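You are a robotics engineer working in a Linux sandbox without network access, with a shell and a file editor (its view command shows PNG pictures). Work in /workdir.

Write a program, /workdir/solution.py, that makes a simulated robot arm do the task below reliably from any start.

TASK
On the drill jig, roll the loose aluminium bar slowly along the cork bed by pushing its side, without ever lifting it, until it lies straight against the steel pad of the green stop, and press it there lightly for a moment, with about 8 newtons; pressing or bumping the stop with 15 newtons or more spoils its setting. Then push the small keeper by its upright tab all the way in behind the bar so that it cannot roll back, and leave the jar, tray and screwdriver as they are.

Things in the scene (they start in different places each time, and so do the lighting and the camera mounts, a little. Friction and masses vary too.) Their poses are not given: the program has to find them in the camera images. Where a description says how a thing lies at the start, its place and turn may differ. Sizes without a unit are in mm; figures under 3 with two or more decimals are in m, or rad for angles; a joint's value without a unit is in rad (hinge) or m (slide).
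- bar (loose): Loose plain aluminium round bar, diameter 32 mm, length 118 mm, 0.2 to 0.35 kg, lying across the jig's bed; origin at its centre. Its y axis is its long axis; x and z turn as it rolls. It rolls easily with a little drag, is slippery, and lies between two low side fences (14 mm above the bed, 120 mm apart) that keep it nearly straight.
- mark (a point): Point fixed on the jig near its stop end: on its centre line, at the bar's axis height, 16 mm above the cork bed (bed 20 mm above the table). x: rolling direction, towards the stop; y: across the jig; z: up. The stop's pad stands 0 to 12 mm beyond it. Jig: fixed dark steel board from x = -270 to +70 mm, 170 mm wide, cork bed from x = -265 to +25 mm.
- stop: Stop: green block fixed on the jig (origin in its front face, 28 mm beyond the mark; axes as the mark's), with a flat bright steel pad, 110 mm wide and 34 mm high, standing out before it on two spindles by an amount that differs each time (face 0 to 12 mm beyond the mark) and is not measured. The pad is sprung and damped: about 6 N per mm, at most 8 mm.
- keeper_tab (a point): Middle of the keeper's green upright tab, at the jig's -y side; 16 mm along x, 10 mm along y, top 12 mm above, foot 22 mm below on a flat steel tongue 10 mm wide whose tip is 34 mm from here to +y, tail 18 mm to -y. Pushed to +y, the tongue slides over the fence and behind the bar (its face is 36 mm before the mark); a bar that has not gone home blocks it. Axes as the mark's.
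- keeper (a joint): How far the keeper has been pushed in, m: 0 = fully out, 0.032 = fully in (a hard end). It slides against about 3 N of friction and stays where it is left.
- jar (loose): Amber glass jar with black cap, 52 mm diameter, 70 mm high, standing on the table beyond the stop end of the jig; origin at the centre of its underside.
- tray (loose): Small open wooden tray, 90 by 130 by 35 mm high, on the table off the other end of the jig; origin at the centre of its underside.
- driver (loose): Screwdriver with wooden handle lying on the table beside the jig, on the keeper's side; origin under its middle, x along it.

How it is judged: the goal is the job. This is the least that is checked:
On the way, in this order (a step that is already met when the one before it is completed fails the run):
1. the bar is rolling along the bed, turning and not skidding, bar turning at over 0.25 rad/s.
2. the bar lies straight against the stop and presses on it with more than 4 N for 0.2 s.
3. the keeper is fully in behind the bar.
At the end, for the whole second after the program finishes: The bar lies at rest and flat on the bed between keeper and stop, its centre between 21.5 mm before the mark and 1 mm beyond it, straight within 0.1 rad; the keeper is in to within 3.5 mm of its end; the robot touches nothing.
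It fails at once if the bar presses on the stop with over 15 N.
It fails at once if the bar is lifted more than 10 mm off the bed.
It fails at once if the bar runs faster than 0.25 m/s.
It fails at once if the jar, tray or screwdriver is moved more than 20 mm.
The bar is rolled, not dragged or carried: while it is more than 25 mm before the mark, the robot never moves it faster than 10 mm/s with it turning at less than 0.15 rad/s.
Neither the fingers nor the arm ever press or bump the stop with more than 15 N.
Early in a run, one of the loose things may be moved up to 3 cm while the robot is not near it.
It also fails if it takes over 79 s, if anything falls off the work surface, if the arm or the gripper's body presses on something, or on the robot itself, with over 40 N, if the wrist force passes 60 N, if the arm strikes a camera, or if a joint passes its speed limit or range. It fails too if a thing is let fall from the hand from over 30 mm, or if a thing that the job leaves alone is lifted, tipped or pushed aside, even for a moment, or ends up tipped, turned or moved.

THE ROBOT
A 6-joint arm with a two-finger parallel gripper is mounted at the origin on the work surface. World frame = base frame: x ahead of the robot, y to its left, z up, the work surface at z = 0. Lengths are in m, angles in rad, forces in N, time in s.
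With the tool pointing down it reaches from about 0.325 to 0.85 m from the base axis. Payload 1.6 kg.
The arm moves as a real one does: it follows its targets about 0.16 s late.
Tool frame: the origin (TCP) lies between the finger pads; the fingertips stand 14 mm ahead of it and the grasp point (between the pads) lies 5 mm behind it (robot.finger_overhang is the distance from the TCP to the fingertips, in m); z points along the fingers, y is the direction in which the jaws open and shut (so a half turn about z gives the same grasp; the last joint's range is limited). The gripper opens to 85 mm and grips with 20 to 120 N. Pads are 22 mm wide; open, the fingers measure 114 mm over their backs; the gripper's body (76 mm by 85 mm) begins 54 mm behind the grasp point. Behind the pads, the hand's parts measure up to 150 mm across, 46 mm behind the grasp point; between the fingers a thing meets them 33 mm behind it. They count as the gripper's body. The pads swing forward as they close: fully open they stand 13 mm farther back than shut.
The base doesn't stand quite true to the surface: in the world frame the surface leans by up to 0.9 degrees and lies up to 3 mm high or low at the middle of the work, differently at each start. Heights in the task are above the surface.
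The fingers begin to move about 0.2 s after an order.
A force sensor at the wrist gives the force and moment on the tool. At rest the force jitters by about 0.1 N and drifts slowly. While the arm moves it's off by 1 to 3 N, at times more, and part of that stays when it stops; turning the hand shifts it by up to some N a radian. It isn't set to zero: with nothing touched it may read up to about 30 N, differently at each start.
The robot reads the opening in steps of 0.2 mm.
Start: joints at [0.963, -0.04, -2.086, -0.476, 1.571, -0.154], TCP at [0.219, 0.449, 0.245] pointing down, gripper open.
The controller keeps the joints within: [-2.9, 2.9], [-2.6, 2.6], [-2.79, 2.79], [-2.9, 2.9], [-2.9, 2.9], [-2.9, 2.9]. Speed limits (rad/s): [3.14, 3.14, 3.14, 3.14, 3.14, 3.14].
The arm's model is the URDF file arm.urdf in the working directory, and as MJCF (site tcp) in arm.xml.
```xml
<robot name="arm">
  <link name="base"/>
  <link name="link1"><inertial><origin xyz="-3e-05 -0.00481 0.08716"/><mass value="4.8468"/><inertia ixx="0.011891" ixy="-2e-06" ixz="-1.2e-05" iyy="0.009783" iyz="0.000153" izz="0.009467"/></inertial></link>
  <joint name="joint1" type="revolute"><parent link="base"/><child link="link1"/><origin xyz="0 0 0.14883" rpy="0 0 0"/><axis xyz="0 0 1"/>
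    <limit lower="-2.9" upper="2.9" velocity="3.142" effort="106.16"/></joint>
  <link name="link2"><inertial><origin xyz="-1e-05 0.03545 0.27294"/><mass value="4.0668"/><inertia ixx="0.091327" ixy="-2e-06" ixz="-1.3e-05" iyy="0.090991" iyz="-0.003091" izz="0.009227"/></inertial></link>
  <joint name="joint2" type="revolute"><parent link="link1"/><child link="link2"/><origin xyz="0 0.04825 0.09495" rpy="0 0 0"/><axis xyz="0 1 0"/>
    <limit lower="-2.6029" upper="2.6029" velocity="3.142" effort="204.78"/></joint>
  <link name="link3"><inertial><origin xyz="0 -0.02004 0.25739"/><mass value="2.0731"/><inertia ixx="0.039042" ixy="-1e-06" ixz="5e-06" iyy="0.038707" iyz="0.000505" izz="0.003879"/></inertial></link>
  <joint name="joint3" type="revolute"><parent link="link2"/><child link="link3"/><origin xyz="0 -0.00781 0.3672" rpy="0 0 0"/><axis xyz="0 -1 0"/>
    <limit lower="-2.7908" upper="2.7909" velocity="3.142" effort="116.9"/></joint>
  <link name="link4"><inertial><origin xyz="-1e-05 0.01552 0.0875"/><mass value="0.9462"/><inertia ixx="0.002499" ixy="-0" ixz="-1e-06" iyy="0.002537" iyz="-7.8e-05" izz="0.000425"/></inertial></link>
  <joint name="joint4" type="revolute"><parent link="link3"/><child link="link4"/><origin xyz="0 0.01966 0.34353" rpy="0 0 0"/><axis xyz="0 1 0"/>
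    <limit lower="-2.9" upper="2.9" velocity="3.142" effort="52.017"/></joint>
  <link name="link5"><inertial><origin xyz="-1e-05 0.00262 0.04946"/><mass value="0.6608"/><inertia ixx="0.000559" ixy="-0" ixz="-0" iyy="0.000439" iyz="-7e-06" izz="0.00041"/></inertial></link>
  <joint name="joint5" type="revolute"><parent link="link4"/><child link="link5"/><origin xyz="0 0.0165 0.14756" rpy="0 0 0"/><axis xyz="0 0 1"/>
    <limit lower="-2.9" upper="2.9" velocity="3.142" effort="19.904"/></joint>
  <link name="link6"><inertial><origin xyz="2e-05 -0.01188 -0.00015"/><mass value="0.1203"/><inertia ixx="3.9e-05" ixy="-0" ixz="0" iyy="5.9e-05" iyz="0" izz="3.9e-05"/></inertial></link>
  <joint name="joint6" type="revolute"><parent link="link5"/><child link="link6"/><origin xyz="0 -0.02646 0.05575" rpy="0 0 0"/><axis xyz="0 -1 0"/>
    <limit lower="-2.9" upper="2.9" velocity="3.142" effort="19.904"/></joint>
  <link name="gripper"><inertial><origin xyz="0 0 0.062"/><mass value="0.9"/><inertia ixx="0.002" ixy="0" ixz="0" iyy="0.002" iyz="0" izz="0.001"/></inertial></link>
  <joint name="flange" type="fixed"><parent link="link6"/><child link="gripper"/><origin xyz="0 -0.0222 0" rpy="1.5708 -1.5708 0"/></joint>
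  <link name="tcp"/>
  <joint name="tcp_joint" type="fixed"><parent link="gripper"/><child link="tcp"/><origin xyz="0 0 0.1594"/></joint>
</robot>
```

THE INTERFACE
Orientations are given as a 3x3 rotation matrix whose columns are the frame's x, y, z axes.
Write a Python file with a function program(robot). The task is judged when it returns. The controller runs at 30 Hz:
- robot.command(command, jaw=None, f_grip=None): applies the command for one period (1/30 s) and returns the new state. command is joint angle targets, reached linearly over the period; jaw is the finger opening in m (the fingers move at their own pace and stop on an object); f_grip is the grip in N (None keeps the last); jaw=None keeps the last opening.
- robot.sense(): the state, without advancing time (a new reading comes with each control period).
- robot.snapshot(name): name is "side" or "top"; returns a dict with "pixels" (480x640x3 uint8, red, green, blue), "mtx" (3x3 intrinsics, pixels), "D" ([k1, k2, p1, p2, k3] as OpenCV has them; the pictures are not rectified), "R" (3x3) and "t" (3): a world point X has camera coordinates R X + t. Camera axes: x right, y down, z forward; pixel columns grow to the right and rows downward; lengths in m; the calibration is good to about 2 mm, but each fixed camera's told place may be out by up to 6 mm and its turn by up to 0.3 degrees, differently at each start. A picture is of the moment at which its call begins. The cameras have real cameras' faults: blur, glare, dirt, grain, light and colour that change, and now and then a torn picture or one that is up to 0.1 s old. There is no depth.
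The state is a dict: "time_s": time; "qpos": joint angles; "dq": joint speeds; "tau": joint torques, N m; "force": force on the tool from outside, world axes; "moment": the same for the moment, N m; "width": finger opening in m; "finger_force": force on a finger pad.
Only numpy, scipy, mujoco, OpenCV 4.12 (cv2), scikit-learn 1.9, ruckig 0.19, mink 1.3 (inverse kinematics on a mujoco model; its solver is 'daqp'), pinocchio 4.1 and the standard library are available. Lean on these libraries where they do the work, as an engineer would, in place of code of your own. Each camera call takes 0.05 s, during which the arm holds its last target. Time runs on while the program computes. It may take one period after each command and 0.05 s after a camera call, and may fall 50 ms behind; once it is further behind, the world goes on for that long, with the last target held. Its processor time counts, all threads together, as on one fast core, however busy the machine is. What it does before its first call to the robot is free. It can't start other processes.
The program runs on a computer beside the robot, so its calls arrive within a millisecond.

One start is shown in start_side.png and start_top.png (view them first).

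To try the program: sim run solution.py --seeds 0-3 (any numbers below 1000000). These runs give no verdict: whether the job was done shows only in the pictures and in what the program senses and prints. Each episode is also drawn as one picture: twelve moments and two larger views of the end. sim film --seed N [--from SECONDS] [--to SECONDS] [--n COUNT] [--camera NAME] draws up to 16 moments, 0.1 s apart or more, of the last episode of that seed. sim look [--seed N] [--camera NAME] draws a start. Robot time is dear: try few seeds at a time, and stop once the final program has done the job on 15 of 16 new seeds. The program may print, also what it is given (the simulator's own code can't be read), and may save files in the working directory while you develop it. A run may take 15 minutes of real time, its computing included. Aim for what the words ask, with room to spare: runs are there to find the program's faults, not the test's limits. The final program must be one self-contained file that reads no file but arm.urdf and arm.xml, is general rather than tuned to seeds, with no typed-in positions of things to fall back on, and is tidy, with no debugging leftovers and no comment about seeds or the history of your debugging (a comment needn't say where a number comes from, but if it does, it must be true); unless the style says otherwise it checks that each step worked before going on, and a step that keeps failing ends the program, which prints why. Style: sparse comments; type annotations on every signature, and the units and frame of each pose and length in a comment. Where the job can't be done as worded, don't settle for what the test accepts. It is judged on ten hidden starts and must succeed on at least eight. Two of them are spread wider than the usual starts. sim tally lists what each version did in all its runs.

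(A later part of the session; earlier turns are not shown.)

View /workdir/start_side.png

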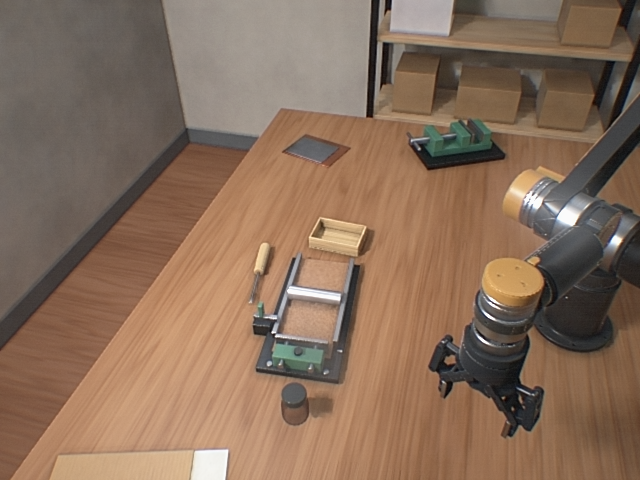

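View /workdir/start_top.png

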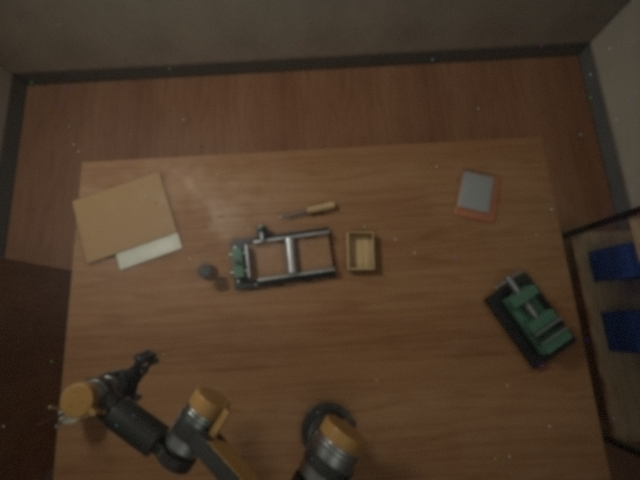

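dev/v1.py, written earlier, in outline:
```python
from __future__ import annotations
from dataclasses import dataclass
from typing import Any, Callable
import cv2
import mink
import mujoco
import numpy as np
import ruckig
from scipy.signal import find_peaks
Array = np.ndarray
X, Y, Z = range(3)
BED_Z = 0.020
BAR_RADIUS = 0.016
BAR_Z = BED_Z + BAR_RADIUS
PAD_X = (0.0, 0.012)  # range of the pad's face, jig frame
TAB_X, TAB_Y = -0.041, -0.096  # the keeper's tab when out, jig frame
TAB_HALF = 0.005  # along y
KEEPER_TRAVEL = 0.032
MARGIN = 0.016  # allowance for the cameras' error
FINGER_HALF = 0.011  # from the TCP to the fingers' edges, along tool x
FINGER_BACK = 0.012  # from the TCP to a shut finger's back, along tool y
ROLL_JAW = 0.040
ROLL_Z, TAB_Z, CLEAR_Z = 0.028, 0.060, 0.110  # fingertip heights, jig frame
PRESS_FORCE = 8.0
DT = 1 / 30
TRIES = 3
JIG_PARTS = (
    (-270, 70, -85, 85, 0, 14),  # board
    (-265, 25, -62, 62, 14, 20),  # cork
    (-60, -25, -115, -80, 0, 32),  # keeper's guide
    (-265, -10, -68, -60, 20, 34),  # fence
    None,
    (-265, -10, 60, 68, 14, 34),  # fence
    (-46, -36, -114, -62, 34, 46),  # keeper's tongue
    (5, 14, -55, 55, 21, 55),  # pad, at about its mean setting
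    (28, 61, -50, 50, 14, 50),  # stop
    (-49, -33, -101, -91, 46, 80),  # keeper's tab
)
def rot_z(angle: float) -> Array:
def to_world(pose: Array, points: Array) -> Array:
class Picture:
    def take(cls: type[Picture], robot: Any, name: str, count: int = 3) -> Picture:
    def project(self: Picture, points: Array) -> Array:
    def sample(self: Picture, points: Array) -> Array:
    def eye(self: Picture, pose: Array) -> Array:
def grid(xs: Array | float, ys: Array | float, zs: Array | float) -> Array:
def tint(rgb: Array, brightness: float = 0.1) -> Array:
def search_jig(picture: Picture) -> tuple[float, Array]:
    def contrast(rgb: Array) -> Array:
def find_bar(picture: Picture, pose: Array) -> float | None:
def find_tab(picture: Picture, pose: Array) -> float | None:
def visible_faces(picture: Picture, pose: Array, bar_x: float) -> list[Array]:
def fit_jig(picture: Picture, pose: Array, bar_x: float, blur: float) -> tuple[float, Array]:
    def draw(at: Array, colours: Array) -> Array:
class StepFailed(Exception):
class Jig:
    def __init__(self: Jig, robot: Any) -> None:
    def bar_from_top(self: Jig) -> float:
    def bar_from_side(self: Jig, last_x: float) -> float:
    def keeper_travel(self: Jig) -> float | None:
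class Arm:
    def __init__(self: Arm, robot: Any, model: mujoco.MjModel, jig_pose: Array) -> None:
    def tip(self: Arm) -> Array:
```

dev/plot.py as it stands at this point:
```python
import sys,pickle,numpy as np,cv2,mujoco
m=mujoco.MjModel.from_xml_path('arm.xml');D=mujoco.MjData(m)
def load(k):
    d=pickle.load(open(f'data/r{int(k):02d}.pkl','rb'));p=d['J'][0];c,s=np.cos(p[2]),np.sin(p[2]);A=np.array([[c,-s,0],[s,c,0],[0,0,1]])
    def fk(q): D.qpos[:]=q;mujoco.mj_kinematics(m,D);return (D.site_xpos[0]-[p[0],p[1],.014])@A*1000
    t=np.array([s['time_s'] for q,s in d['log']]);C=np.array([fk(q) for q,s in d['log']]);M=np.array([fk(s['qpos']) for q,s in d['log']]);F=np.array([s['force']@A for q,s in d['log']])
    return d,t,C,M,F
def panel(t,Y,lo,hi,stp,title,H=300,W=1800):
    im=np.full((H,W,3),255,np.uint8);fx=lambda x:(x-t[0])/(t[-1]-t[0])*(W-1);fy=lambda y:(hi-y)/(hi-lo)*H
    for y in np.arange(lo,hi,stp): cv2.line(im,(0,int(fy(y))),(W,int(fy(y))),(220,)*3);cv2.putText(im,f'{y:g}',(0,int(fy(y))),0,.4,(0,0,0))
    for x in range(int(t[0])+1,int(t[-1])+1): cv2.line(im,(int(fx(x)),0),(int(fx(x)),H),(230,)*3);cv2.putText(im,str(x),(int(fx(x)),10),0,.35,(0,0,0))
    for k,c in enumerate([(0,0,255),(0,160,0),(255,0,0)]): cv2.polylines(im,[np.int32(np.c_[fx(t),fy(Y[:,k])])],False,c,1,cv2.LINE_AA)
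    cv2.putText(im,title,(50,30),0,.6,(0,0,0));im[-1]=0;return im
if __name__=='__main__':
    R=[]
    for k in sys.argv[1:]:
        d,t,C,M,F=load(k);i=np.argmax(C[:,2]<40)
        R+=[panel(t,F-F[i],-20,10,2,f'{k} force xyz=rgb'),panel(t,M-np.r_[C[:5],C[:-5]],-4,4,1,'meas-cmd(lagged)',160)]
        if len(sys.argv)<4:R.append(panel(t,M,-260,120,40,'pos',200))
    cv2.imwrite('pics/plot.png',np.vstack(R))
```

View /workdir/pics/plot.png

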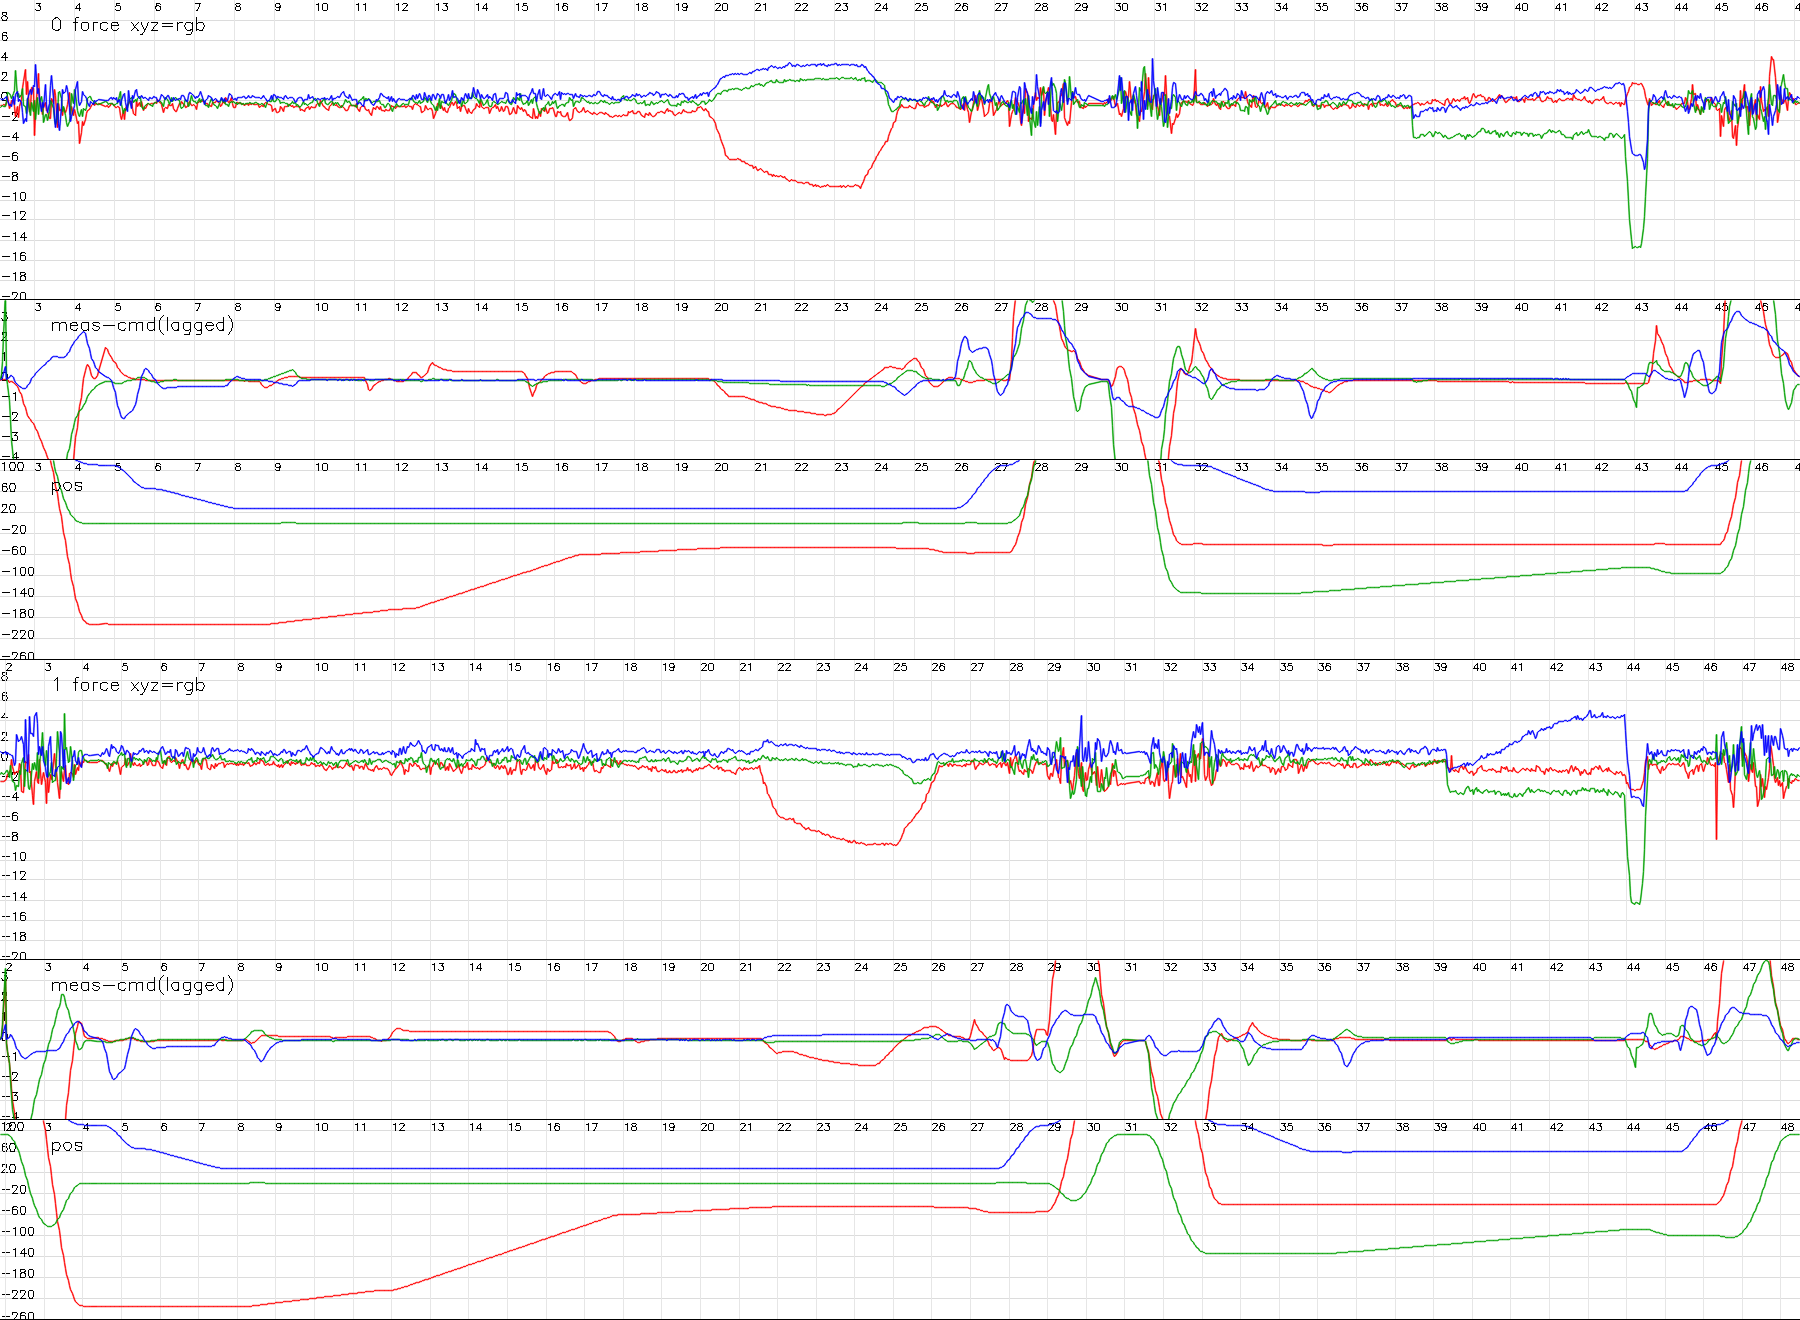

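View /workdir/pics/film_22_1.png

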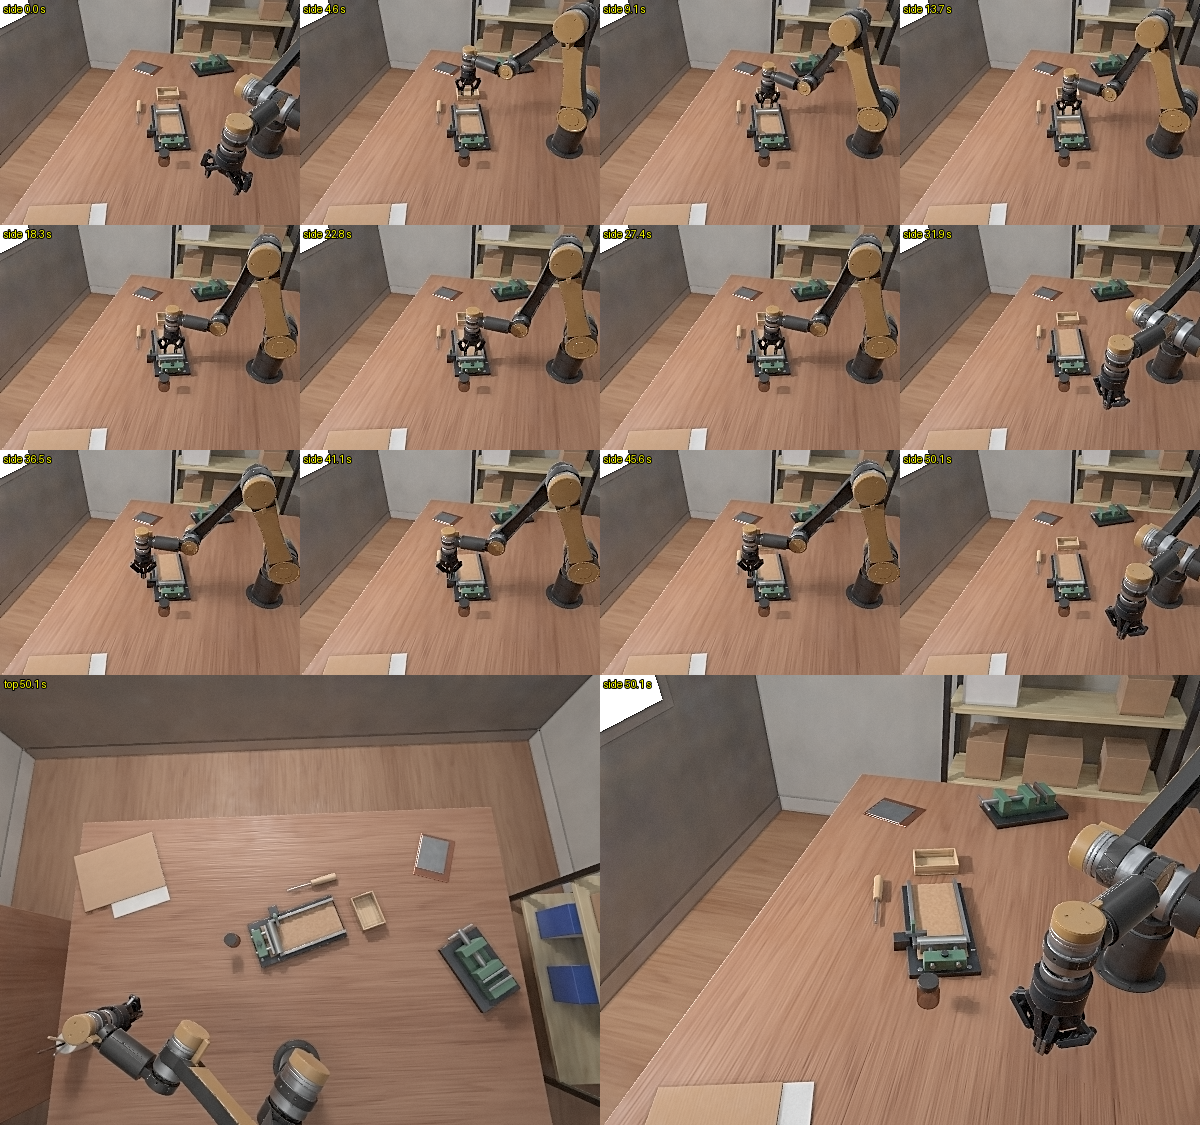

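```bash
cd /workdir; cat > dev/ends.py <<'E'
import sys,pickle; sys.path.insert(0,'dev')
from v1 import *
R=[]
for k in sys.argv[1:]:
    d=pickle.load(open(f'data/r{int(k):02d}.pkl','rb')); S=[s for n,t,s in d['shots'] if n=='side']; row=[]
    for ss in (S[:3],S[-3:]):
        pic=Picture(np.median([s['pixels'] for s in ss],0).astype(np.float32),ss[0])
        u,v=pic.project(to_world(d['J'][2],np.array([-.02,-.03,.04]))).astype(int)
        c=pic.rgb[v-35:v+35,u-55:u+55,::-1]; f=8 if len(sys.argv)<4 else 4
        c=np.clip(cv2.resize(c*110/c.mean(),None,fx=f,fy=f,interpolation=cv2.INTER_CUBIC),0,255).astype(np.uint8); cv2.putText(c,k,(5,20),0,.7,(0,255,255),2); row.append(c)
    R.append(np.hstack(row))
if len(R)>2:
    if len(R)%2: R.append(R[-1]*0)
    R=[np.hstack(R[i:i+2]) for i in range(0,len(R),2)]
cv2.imwrite('pics/e.png',np.vstack(R))
E
python dev/ends.py 0 1; cd dev; python - <<'E'
import os,pickle,sys
sys.path.insert(0,os.getcwd()); os.chdir('..')
import v1,numpy as np
P=pickle.load(open('data/P.pk','rb'))
print([(f[6:8],v1.find_tab(v1.Picture(p.rgb,p.camera),q).__round__(4)) for (f,n),(p,q) in P.items() if n=='side'])
from plot import load
d,t,C,M,F=load(1)
for i in np.where((t>46.1)&(t<46.55))[0]: print(round(t[i],2),M[i].round(1),(F[i]-F[200]).round(1),d['log'][i][1]['moment'].round(2),d['log'][i][1]['width'])
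E
```

View /workdir/pics/e.png

```text
[('00', -0.0965), ('01', -0.0955), ('02', -0.0965), ('03', -0.098), ('04', -0.0955), ('05', -0.0985), ('06', -0.0975), ('07', -0.0985), ('08', -0.0955), ('20', -0.096), ('21', -0.095), ('22', -0.098), ('23', -0.098), ('24', -0.095), ('25', -0.099), ('26', -0.0985), ('27', -0.0945), ('90', -0.099), ('91', -0.094), ('92', -0.0955)]
46.13 [-41.  -99.7 109. ] [ 0.2 -0.5  0.1] [ 0.03  0.01 -0.  ] 0.0
46.17 [-41.  -99.6 109.3] [-0.4  0.1  0.1] [ 0.03  0.01 -0.  ] 0.0
46.2 [-40.9 -99.6 109.5] [-0.5 -0.2 -0. ] [ 0.03  0.01 -0.  ] 0.0
46.23 [-40.8 -99.6 109.6] [-0.3 -0.2  0.2] [ 0.02  0.01 -0.01] 0.0
46.27 [-40.6 -99.5 109.8] [-0.5 -0.1  0.1] [ 0.02  0.01 -0.01] 0.0
46.3 [-40.4 -99.5 110. ] [-0.2 -0.1  0.1] [ 0.02  0.   -0.01] 0.0
46.33 [-40.2 -99.4 110.3] [-7.8  2.3  0.2] [-0.65  0.   -0.01] 0.0
46.37 [-38.3 -99.7 110.7] [-0.4 -0.7 -1.1] [ 0.03 -0.   -0.  ] 0.0
46.4 [ -35.7 -100.   111.3] [ 0.5 -0.2 -1. ] [-0.02 -0.   -0.01] 0.0
46.43 [ -32.4 -100.4  112.1] [ 0.6  0.6 -0.7] [-0.02 -0.   -0.01] 0.0
46.47 [ -28.3 -100.9  113.1] [ 0.7 -0.7  1.6] [-0.01 -0.   -0.02] 0.0
46.5 [ -23.5 -101.4  114.2] [0.6 0.8 2.3] [-0.03  0.   -0.02] 0.0
46.53 [ -18.  -102.   115.5] [-0.2  0.2  1.1] [-0.02 -0.   -0.02] 0.0
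```

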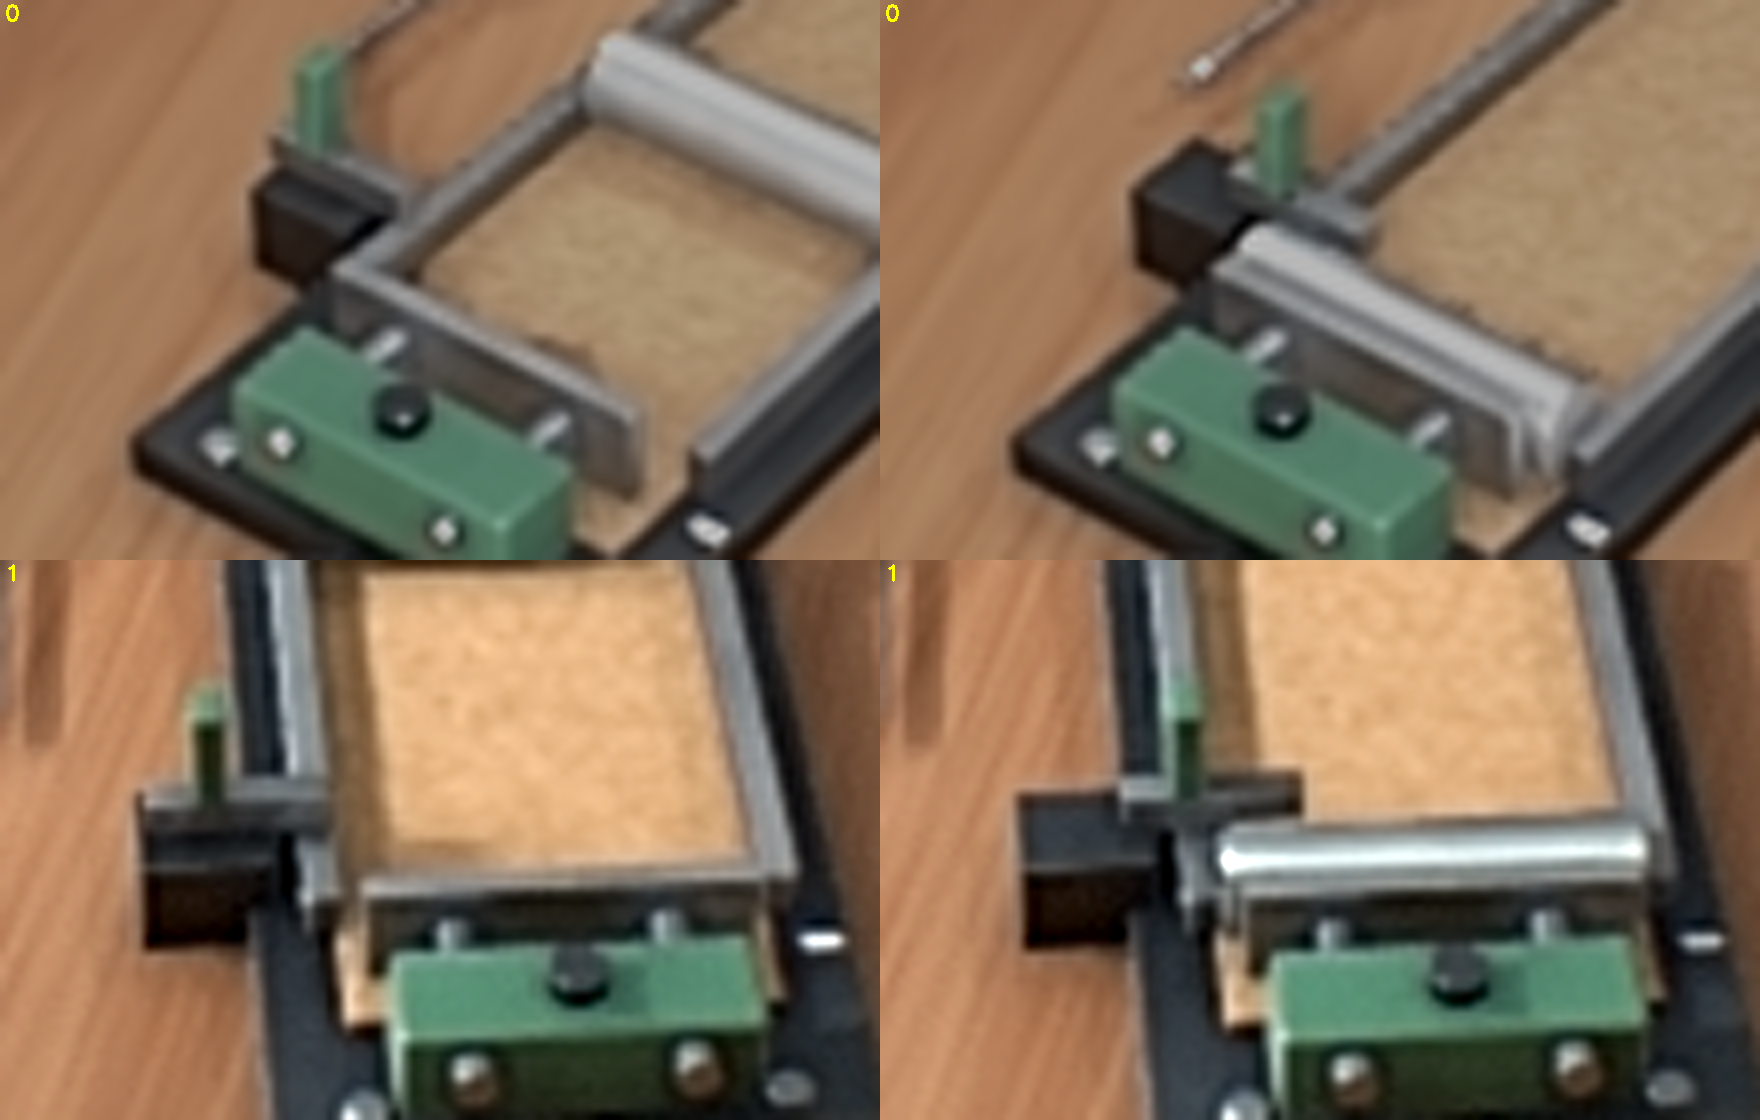

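```bash
cd /workdir; python - <<'E'
import os,pickle,sys
sys.path.insert(0,'dev')
from v1 import *
P=pickle.load(open('data/P.pk','rb')); T=[]
for (f,n),(p,q) in P.items():
    if n!='side': continue
    p=Picture(p.rgb,p.camera); e=p.eye(q); 
    c=p.sample(to_world(q,grid(-.036,np.arange(-.135,-.045,.00025),np.arange(.095,-.02,-.00025)))).swapaxes(0,1)[...,::-1]
    c=np.ascontiguousarray(np.clip(c*110/c.mean(),0,255).astype(np.uint8)); a=(e[1]+.096)/e[0]
    cv2.putText(c,f'{f[6:8]} {find_tab(p,q)*1000:.1f} {a:.2f}',(5,20),0,.7,(0,255,255),2)
    for y in (-116,-98): cv2.line(c,((y+135)*4,30),((y+135)*4,460),(0,0,255))
    T.append((a,c))
T=[c for a,c in sorted(T,key=lambda x:x[0])]
cv2.imwrite('pics/e.png',np.vstack([np.hstack(T[i:i+5]) for i in range(0,20,5)]))
E
```

View /workdir/pics/e.png

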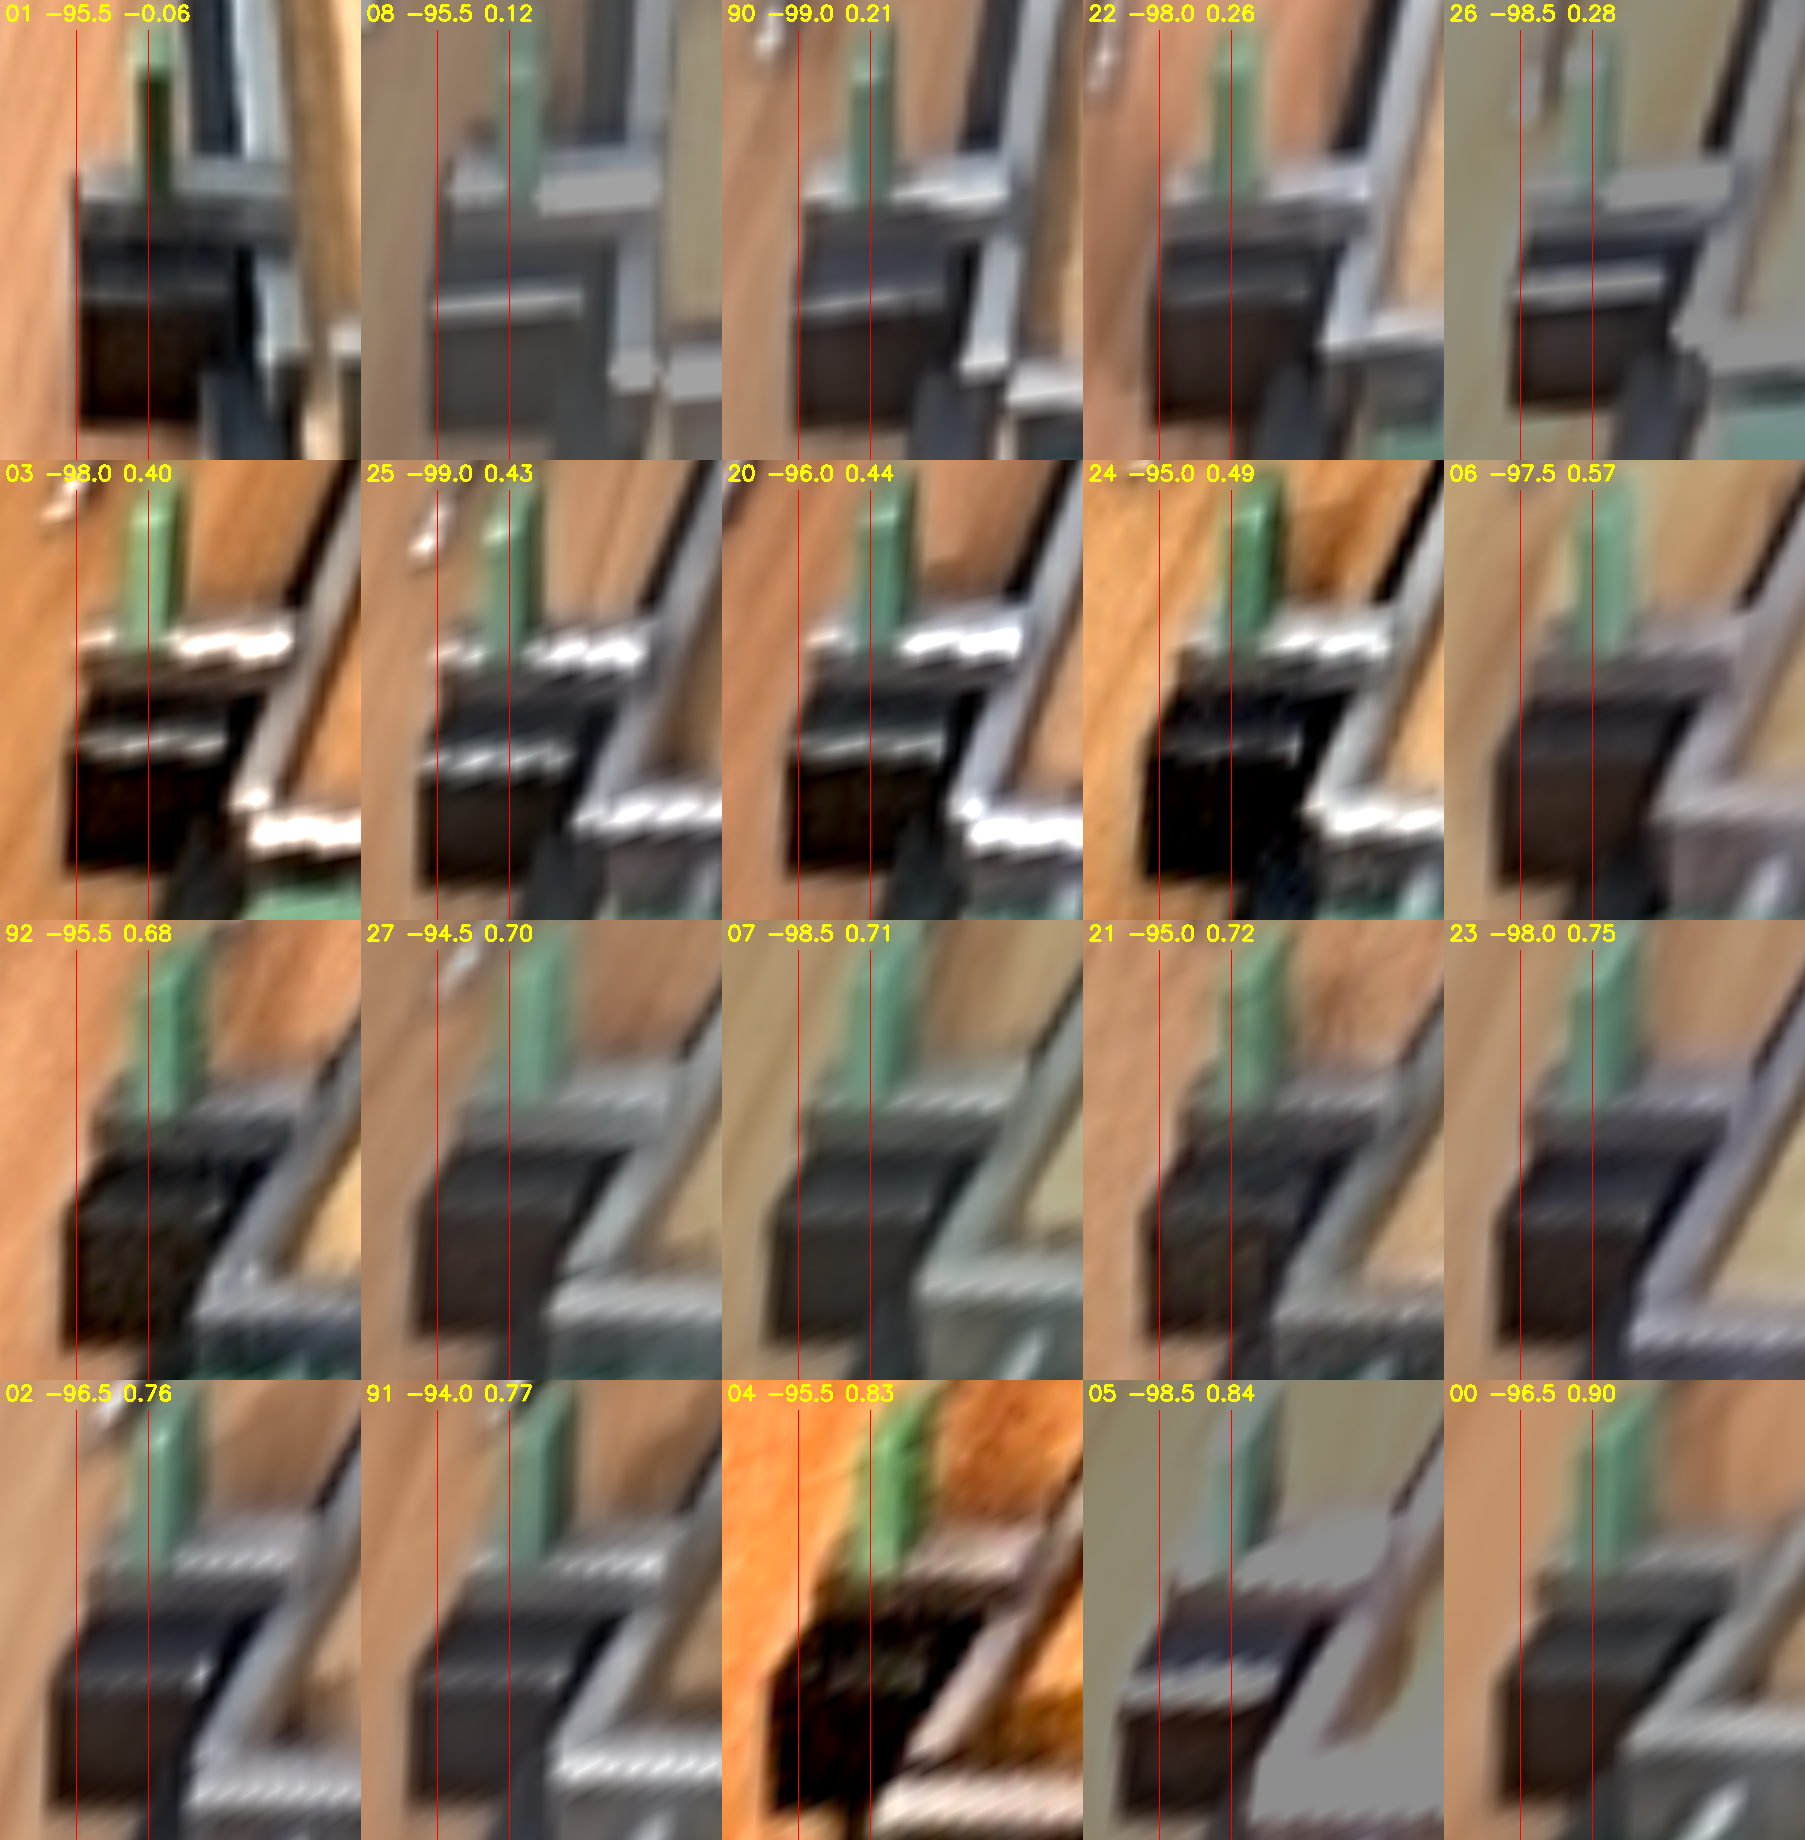

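```bash
cd /workdir; python - <<'E'
import sys; sys.path.insert(0,'dev')
from plot import *
for k,a,b in ((0,19.6,25.2),(1,21.2,26.6)):
    d,t,C,M,F=load(k); Mo=np.array([s['moment'] for q,s in d['log']])
    i0=np.argmax(C[:,2]<28.01); f0=F[i0:i0+40].mean(0)
    for s in range(int(t[i0]),int(a)): 
        m=(t>s)&(t<s+1); print(s,M[m,0].mean().round(),(F[m]-f0).mean(0).round(2),F[m].std(0).round(2))
    for i in np.where((t>a)&(t<b))[0][::5]: print(round(t[i],2),C[i,0].round(2),M[i].round(2),(F[i]-f0).round(1),(Mo[i]-Mo[i0:i0+40].mean(0)).round(3))
E
```

```text
7 -193.0 [ 0.29 -0.01 -0.08] [0.27 0.27 0.28]
8 -193.0 [ 0.1  -0.04 -0.01] [0.2  0.18 0.17]
9 -186.0 [-0.2  -0.03 -0.05] [0.22 0.21 0.17]
10 -177.0 [-0.02 -0.03 -0.02] [0.24 0.23 0.22]
11 -168.0 [-0.26 -0.01 -0.25] [0.25 0.34 0.32]
12 -159.0 [-0.18  0.01 -0.04] [0.29 0.26 0.25]
13 -137.0 [-0.2   0.14  0.06] [0.34 0.43 0.34]
14 -112.0 [-0.22  0.06 -0.  ] [0.29 0.24 0.31]
15 -88.0 [-0.61 -0.07  0.21] [0.38 0.45 0.33]
16 -64.0 [-0.74  0.03  0.25] [0.33 0.26 0.17]
17 -57.0 [-0.84  0.14  0.08] [0.18 0.2  0.24]
18 -53.0 [-0.72 -0.02  0.27] [0.21 0.17 0.16]
19.62 -48.23 [-48.84   0.    28.  ] [-0.1 -0.2  0.2] [-0.081  0.037  0.007]
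19.78 -47.57 [-48.17   0.    28.  ] [-0.2 -0.2  0.4] [-0.084  0.038  0.013]
19.95 -46.9 [-4.759e+01 -2.000e-02  2.801e+01] [-1.3  0.3  0.8] [-0.167  0.132  0.034]
20.12 -46.23 [-47.24  -0.06  28.01] [-2.8  0.9  1.7] [-0.435  0.377  0.081]
20.28 -45.97 [-46.9   -0.12  27.99] [-4.9  1.3  2.2] [-0.736  0.554  0.12 ]
20.45 -45.97 [-46.79  -0.14  27.98] [-5.3  1.4  2.4] [-0.822  0.626  0.128]
20.62 -45.92 [-46.8   -0.15  27.98] [-5.3  1.4  2.3] [-0.822  0.627  0.137]
20.78 -45.72 [-46.78  -0.15  27.99] [-5.8  1.5  2.3] [-0.86   0.655  0.14 ]
20.95 -45.53 [-46.69  -0.17  27.98] [-6.   1.7  2.6] [-0.917  0.706  0.141]
21.12 -45.38 [-46.65  -0.18  27.97] [-6.4  2.   2.8] [-0.98   0.79   0.152]
21.28 -45.24 [-46.58  -0.19  27.96] [-6.5  2.   3. ] [-1.018  0.789  0.159]
21.45 -45.11 [-46.56  -0.2   27.95] [-7.   2.   3.1] [-1.053  0.843  0.161]
21.62 -45.01 [-46.49  -0.22  27.95] [-7.1  2.1  3. ] [-1.089  0.855  0.166]
21.78 -44.91 [-46.47  -0.23  27.94] [-7.3  2.1  3.2] [-1.123  0.903  0.168]
21.95 -44.83 [-46.43  -0.24  27.94] [-7.5  2.2  3.1] [-1.139  0.896  0.177]
22.12 -44.76 [-46.4   -0.24  27.94] [-7.7  2.1  3.2] [-1.167  0.917  0.177]
22.28 -44.7 [-46.38  -0.25  27.93] [-7.7  2.2  3.2] [-1.182  0.923  0.181]
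22.45 -44.65 [-46.38  -0.25  27.93] [-7.9  2.3  3.3] [-1.21   0.952  0.182]
22.62 -44.62 [-46.37  -0.25  27.93] [-8.   2.4  3.3] [-1.232  0.968  0.18 ]
22.78 -44.68 [-46.37  -0.25  27.93] [-8.1  2.3  3.2] [-1.239  0.976  0.186]
22.95 -44.93 [-46.37  -0.25  27.93] [-8.   2.4  3.3] [-1.234  0.974  0.187]
23.12 -45.27 [-46.37  -0.25  27.93] [-8.   2.4  3.3] [-1.237  0.979  0.186]
23.28 -45.6 [-46.37  -0.25  27.93] [-8.1  2.4  3.4] [-1.233  0.98   0.185]
23.45 -45.93 [-46.37  -0.25  27.93] [-8.1  2.5  3.3] [-1.237  0.976  0.179]
23.62 -46.27 [-46.37  -0.25  27.94] [-8.   2.3  3.1] [-1.237  0.948  0.171]
23.78 -46.6 [-46.4   -0.27  27.93] [-7.   2.2  3.1] [-1.059  0.888  0.155]
23.95 -46.93 [-46.46  -0.28  27.92] [-5.8  2.   2.2] [-0.864  0.793  0.132]
24.12 -47.27 [-46.54  -0.29  27.91] [-4.6  2.1  1.3] [-0.683  0.694  0.111]
24.28 -47.6 [-46.63  -0.28  27.86] [-3.6  1.   0.7] [-0.587  0.475  0.091]
24.45 -47.93 [-46.95  -0.13  27.7 ] [-2.1 -0.9 -0.4] [-0.388 -0.037  0.038]
24.62 -48.27 [-47.37   0.17  27.41] [-0.1 -0.4  0. ] [-0.125 -0.025  0.011]
24.78 -48.54 [-47.54   0.43  27.26] [-0.2  0.4 -0. ] [-0.063  0.002  0.009]
24.95 -48.62 [-47.5    0.46  27.58] [-0.1  0.2 -0.3] [-0.061  0.027  0.01 ]
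25.12 -48.7 [-47.76   0.27  27.88] [ 0.   0.2 -0.2] [ 0.006  0.004 -0.006]
7 -234.0 [-0.07  0.12 -0.  ] [0.27 0.23 0.24]
8 -232.0 [ 0.01  0.04 -0.05] [0.18 0.21 0.2 ]
9 -223.0 [-0.03 -0.   -0.03] [0.17 0.19 0.27]
10 -214.0 [-0.28 -0.21  0.04] [0.16 0.18 0.24]
11 -206.0 [-0.44 -0.08 -0.05] [0.22 0.14 0.15]
12 -193.0 [-0.35 -0.12  0.32] [0.33 0.37 0.42]
13 -168.0 [-0.28 -0.18  0.06] [0.32 0.33 0.37]
14 -143.0 [-0.22 -0.03  0.1 ] [0.31 0.27 0.4 ]
15 -118.0 [-0.4   0.12 -0.18] [0.4  0.25 0.4 ]
16 -93.0 [-0.25  0.1  -0.05] [0.31 0.32 0.32]
17 -68.0 [-0.16 -0.12 -0.16] [0.38 0.3  0.3 ]
18 -58.0 [-0.35  0.03  0.09] [0.21 0.15 0.13]
19 -54.0 [-0.7   0.04 -0.04] [0.14 0.18 0.12]
20 -50.0 [-0.52  0.1  -0.08] [0.23 0.18 0.24]
21.23 -46.63 [-4.722e+01 -1.000e-02  2.800e+01] [-0.5  0.1 -0.2] [-0.041 -0.02   0.007]
21.4 -45.97 [-4.655e+01 -1.000e-02  2.800e+01] [-0.5  0.1  0.1] [-0.039 -0.02   0.001]
21.57 -45.3 [-4.59e+01 -1.00e-02  2.80e+01] [-0.8  0.1  0.3] [-0.098 -0.034 -0.003]
21.73 -44.63 [-45.52  -0.13  28.17] [-2.9  0.4  1.2] [-0.471 -0.073  0.015]
21.9 -44.37 [-45.16  -0.11  28.21] [-4.4  0.2  0.8] [-0.775 -0.213  0.04 ]
22.07 -44.37 [-44.98  -0.09  28.2 ] [-5.4 -0.   0.8] [-0.94  -0.27   0.053]
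22.23 -44.33 [-44.96  -0.09  28.2 ] [-5.5  0.1  0.7] [-0.961 -0.273  0.053]
22.4 -44.12 [-44.92  -0.09  28.2 ] [-5.5  0.1  0.7] [-0.984 -0.297  0.051]
22.57 -43.94 [-44.83  -0.09  28.22] [-6.  -0.   0.5] [-1.057 -0.328  0.054]
22.73 -43.78 [-44.73  -0.08  28.23] [-6.5  0.1  0.3] [-1.122 -0.361  0.061]
22.9 -43.64 [-44.66  -0.08  28.24] [-6.7 -0.2  0.4] [-1.179 -0.388  0.057]
23.07 -43.52 [-44.6   -0.07  28.25] [-6.7 -0.3  0.2] [-1.226 -0.415  0.053]
23.23 -43.41 [-44.54  -0.07  28.25] [-7.1 -0.3  0.2] [-1.257 -0.446  0.064]
23.4 -43.31 [-44.5   -0.07  28.26] [-7.4 -0.3  0. ] [-1.293 -0.457  0.062]
23.57 -43.23 [-44.44  -0.06  28.26] [-7.4 -0.2 -0.1] [-1.335 -0.477  0.063]
23.73 -43.16 [-44.41  -0.06  28.27] [-7.6 -0.4 -0.2] [-1.353 -0.484  0.059]
23.9 -43.11 [-44.37  -0.06  28.28] [-7.9 -0.4 -0.1] [-1.389 -0.503  0.071]
24.07 -43.05 [-44.35  -0.06  28.28] [-7.8 -0.6 -0.3] [-1.397 -0.514  0.066]
24.23 -43.02 [-44.32  -0.06  28.28] [-8.  -0.4 -0.2] [-1.419 -0.521  0.064]
24.4 -43.08 [-44.32  -0.06  28.28] [-8.1 -0.6 -0.3] [-1.424 -0.525  0.062]
24.57 -43.34 [-44.32  -0.05  28.28] [-8.1 -0.4 -0.3] [-1.423 -0.524  0.067]
24.73 -43.67 [-44.31  -0.05  28.28] [-8.  -0.6 -0.3] [-1.425 -0.525  0.071]
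24.9 -44.0 [-44.32  -0.05  28.28] [-8.  -0.4 -0.4] [-1.422 -0.521  0.069]
25.07 -44.34 [-44.32  -0.06  28.28] [-8.2 -0.6 -0.3] [-1.42  -0.537  0.058]
25.23 -44.67 [-44.36  -0.05  28.28] [-7.  -1.  -0.5] [-1.211 -0.567  0.033]
25.4 -45.0 [-4.447e+01 -2.000e-02  2.828e+01] [-6.  -1.6 -0.7] [-1.007 -0.612  0.017]
25.57 -45.34 [-4.463e+01  1.000e-02  2.828e+01] [-5.2 -2.3 -0.9] [-0.823 -0.677  0.001]
25.73 -45.67 [-44.81   0.05  28.27] [-4.4 -2.3 -0.8] [-0.659 -0.588 -0.007]
25.9 -46.0 [-45.03   0.08  28.25] [-2.8 -1.8 -0.8] [-0.473 -0.423 -0.001]
26.07 -46.34 [-45.34   0.22  28.1 ] [-1.6 -1.3 -0.4] [-0.186 -0.215  0.004]
26.23 -46.67 [-45.8    0.21  28.1 ] [-0.3 -0.3 -0.4] [-0.011 -0.007  0.008]
26.4 -46.94 [-46.39  -0.06  28.3 ] [-0.1 -0.2 -0.3] [ 0.006  0.001 -0.   ]
26.57 -47.02 [-46.75  -0.06  28.16] [-0.1 -0.2 -0.4] [ 0.002  0.    -0.002]
```

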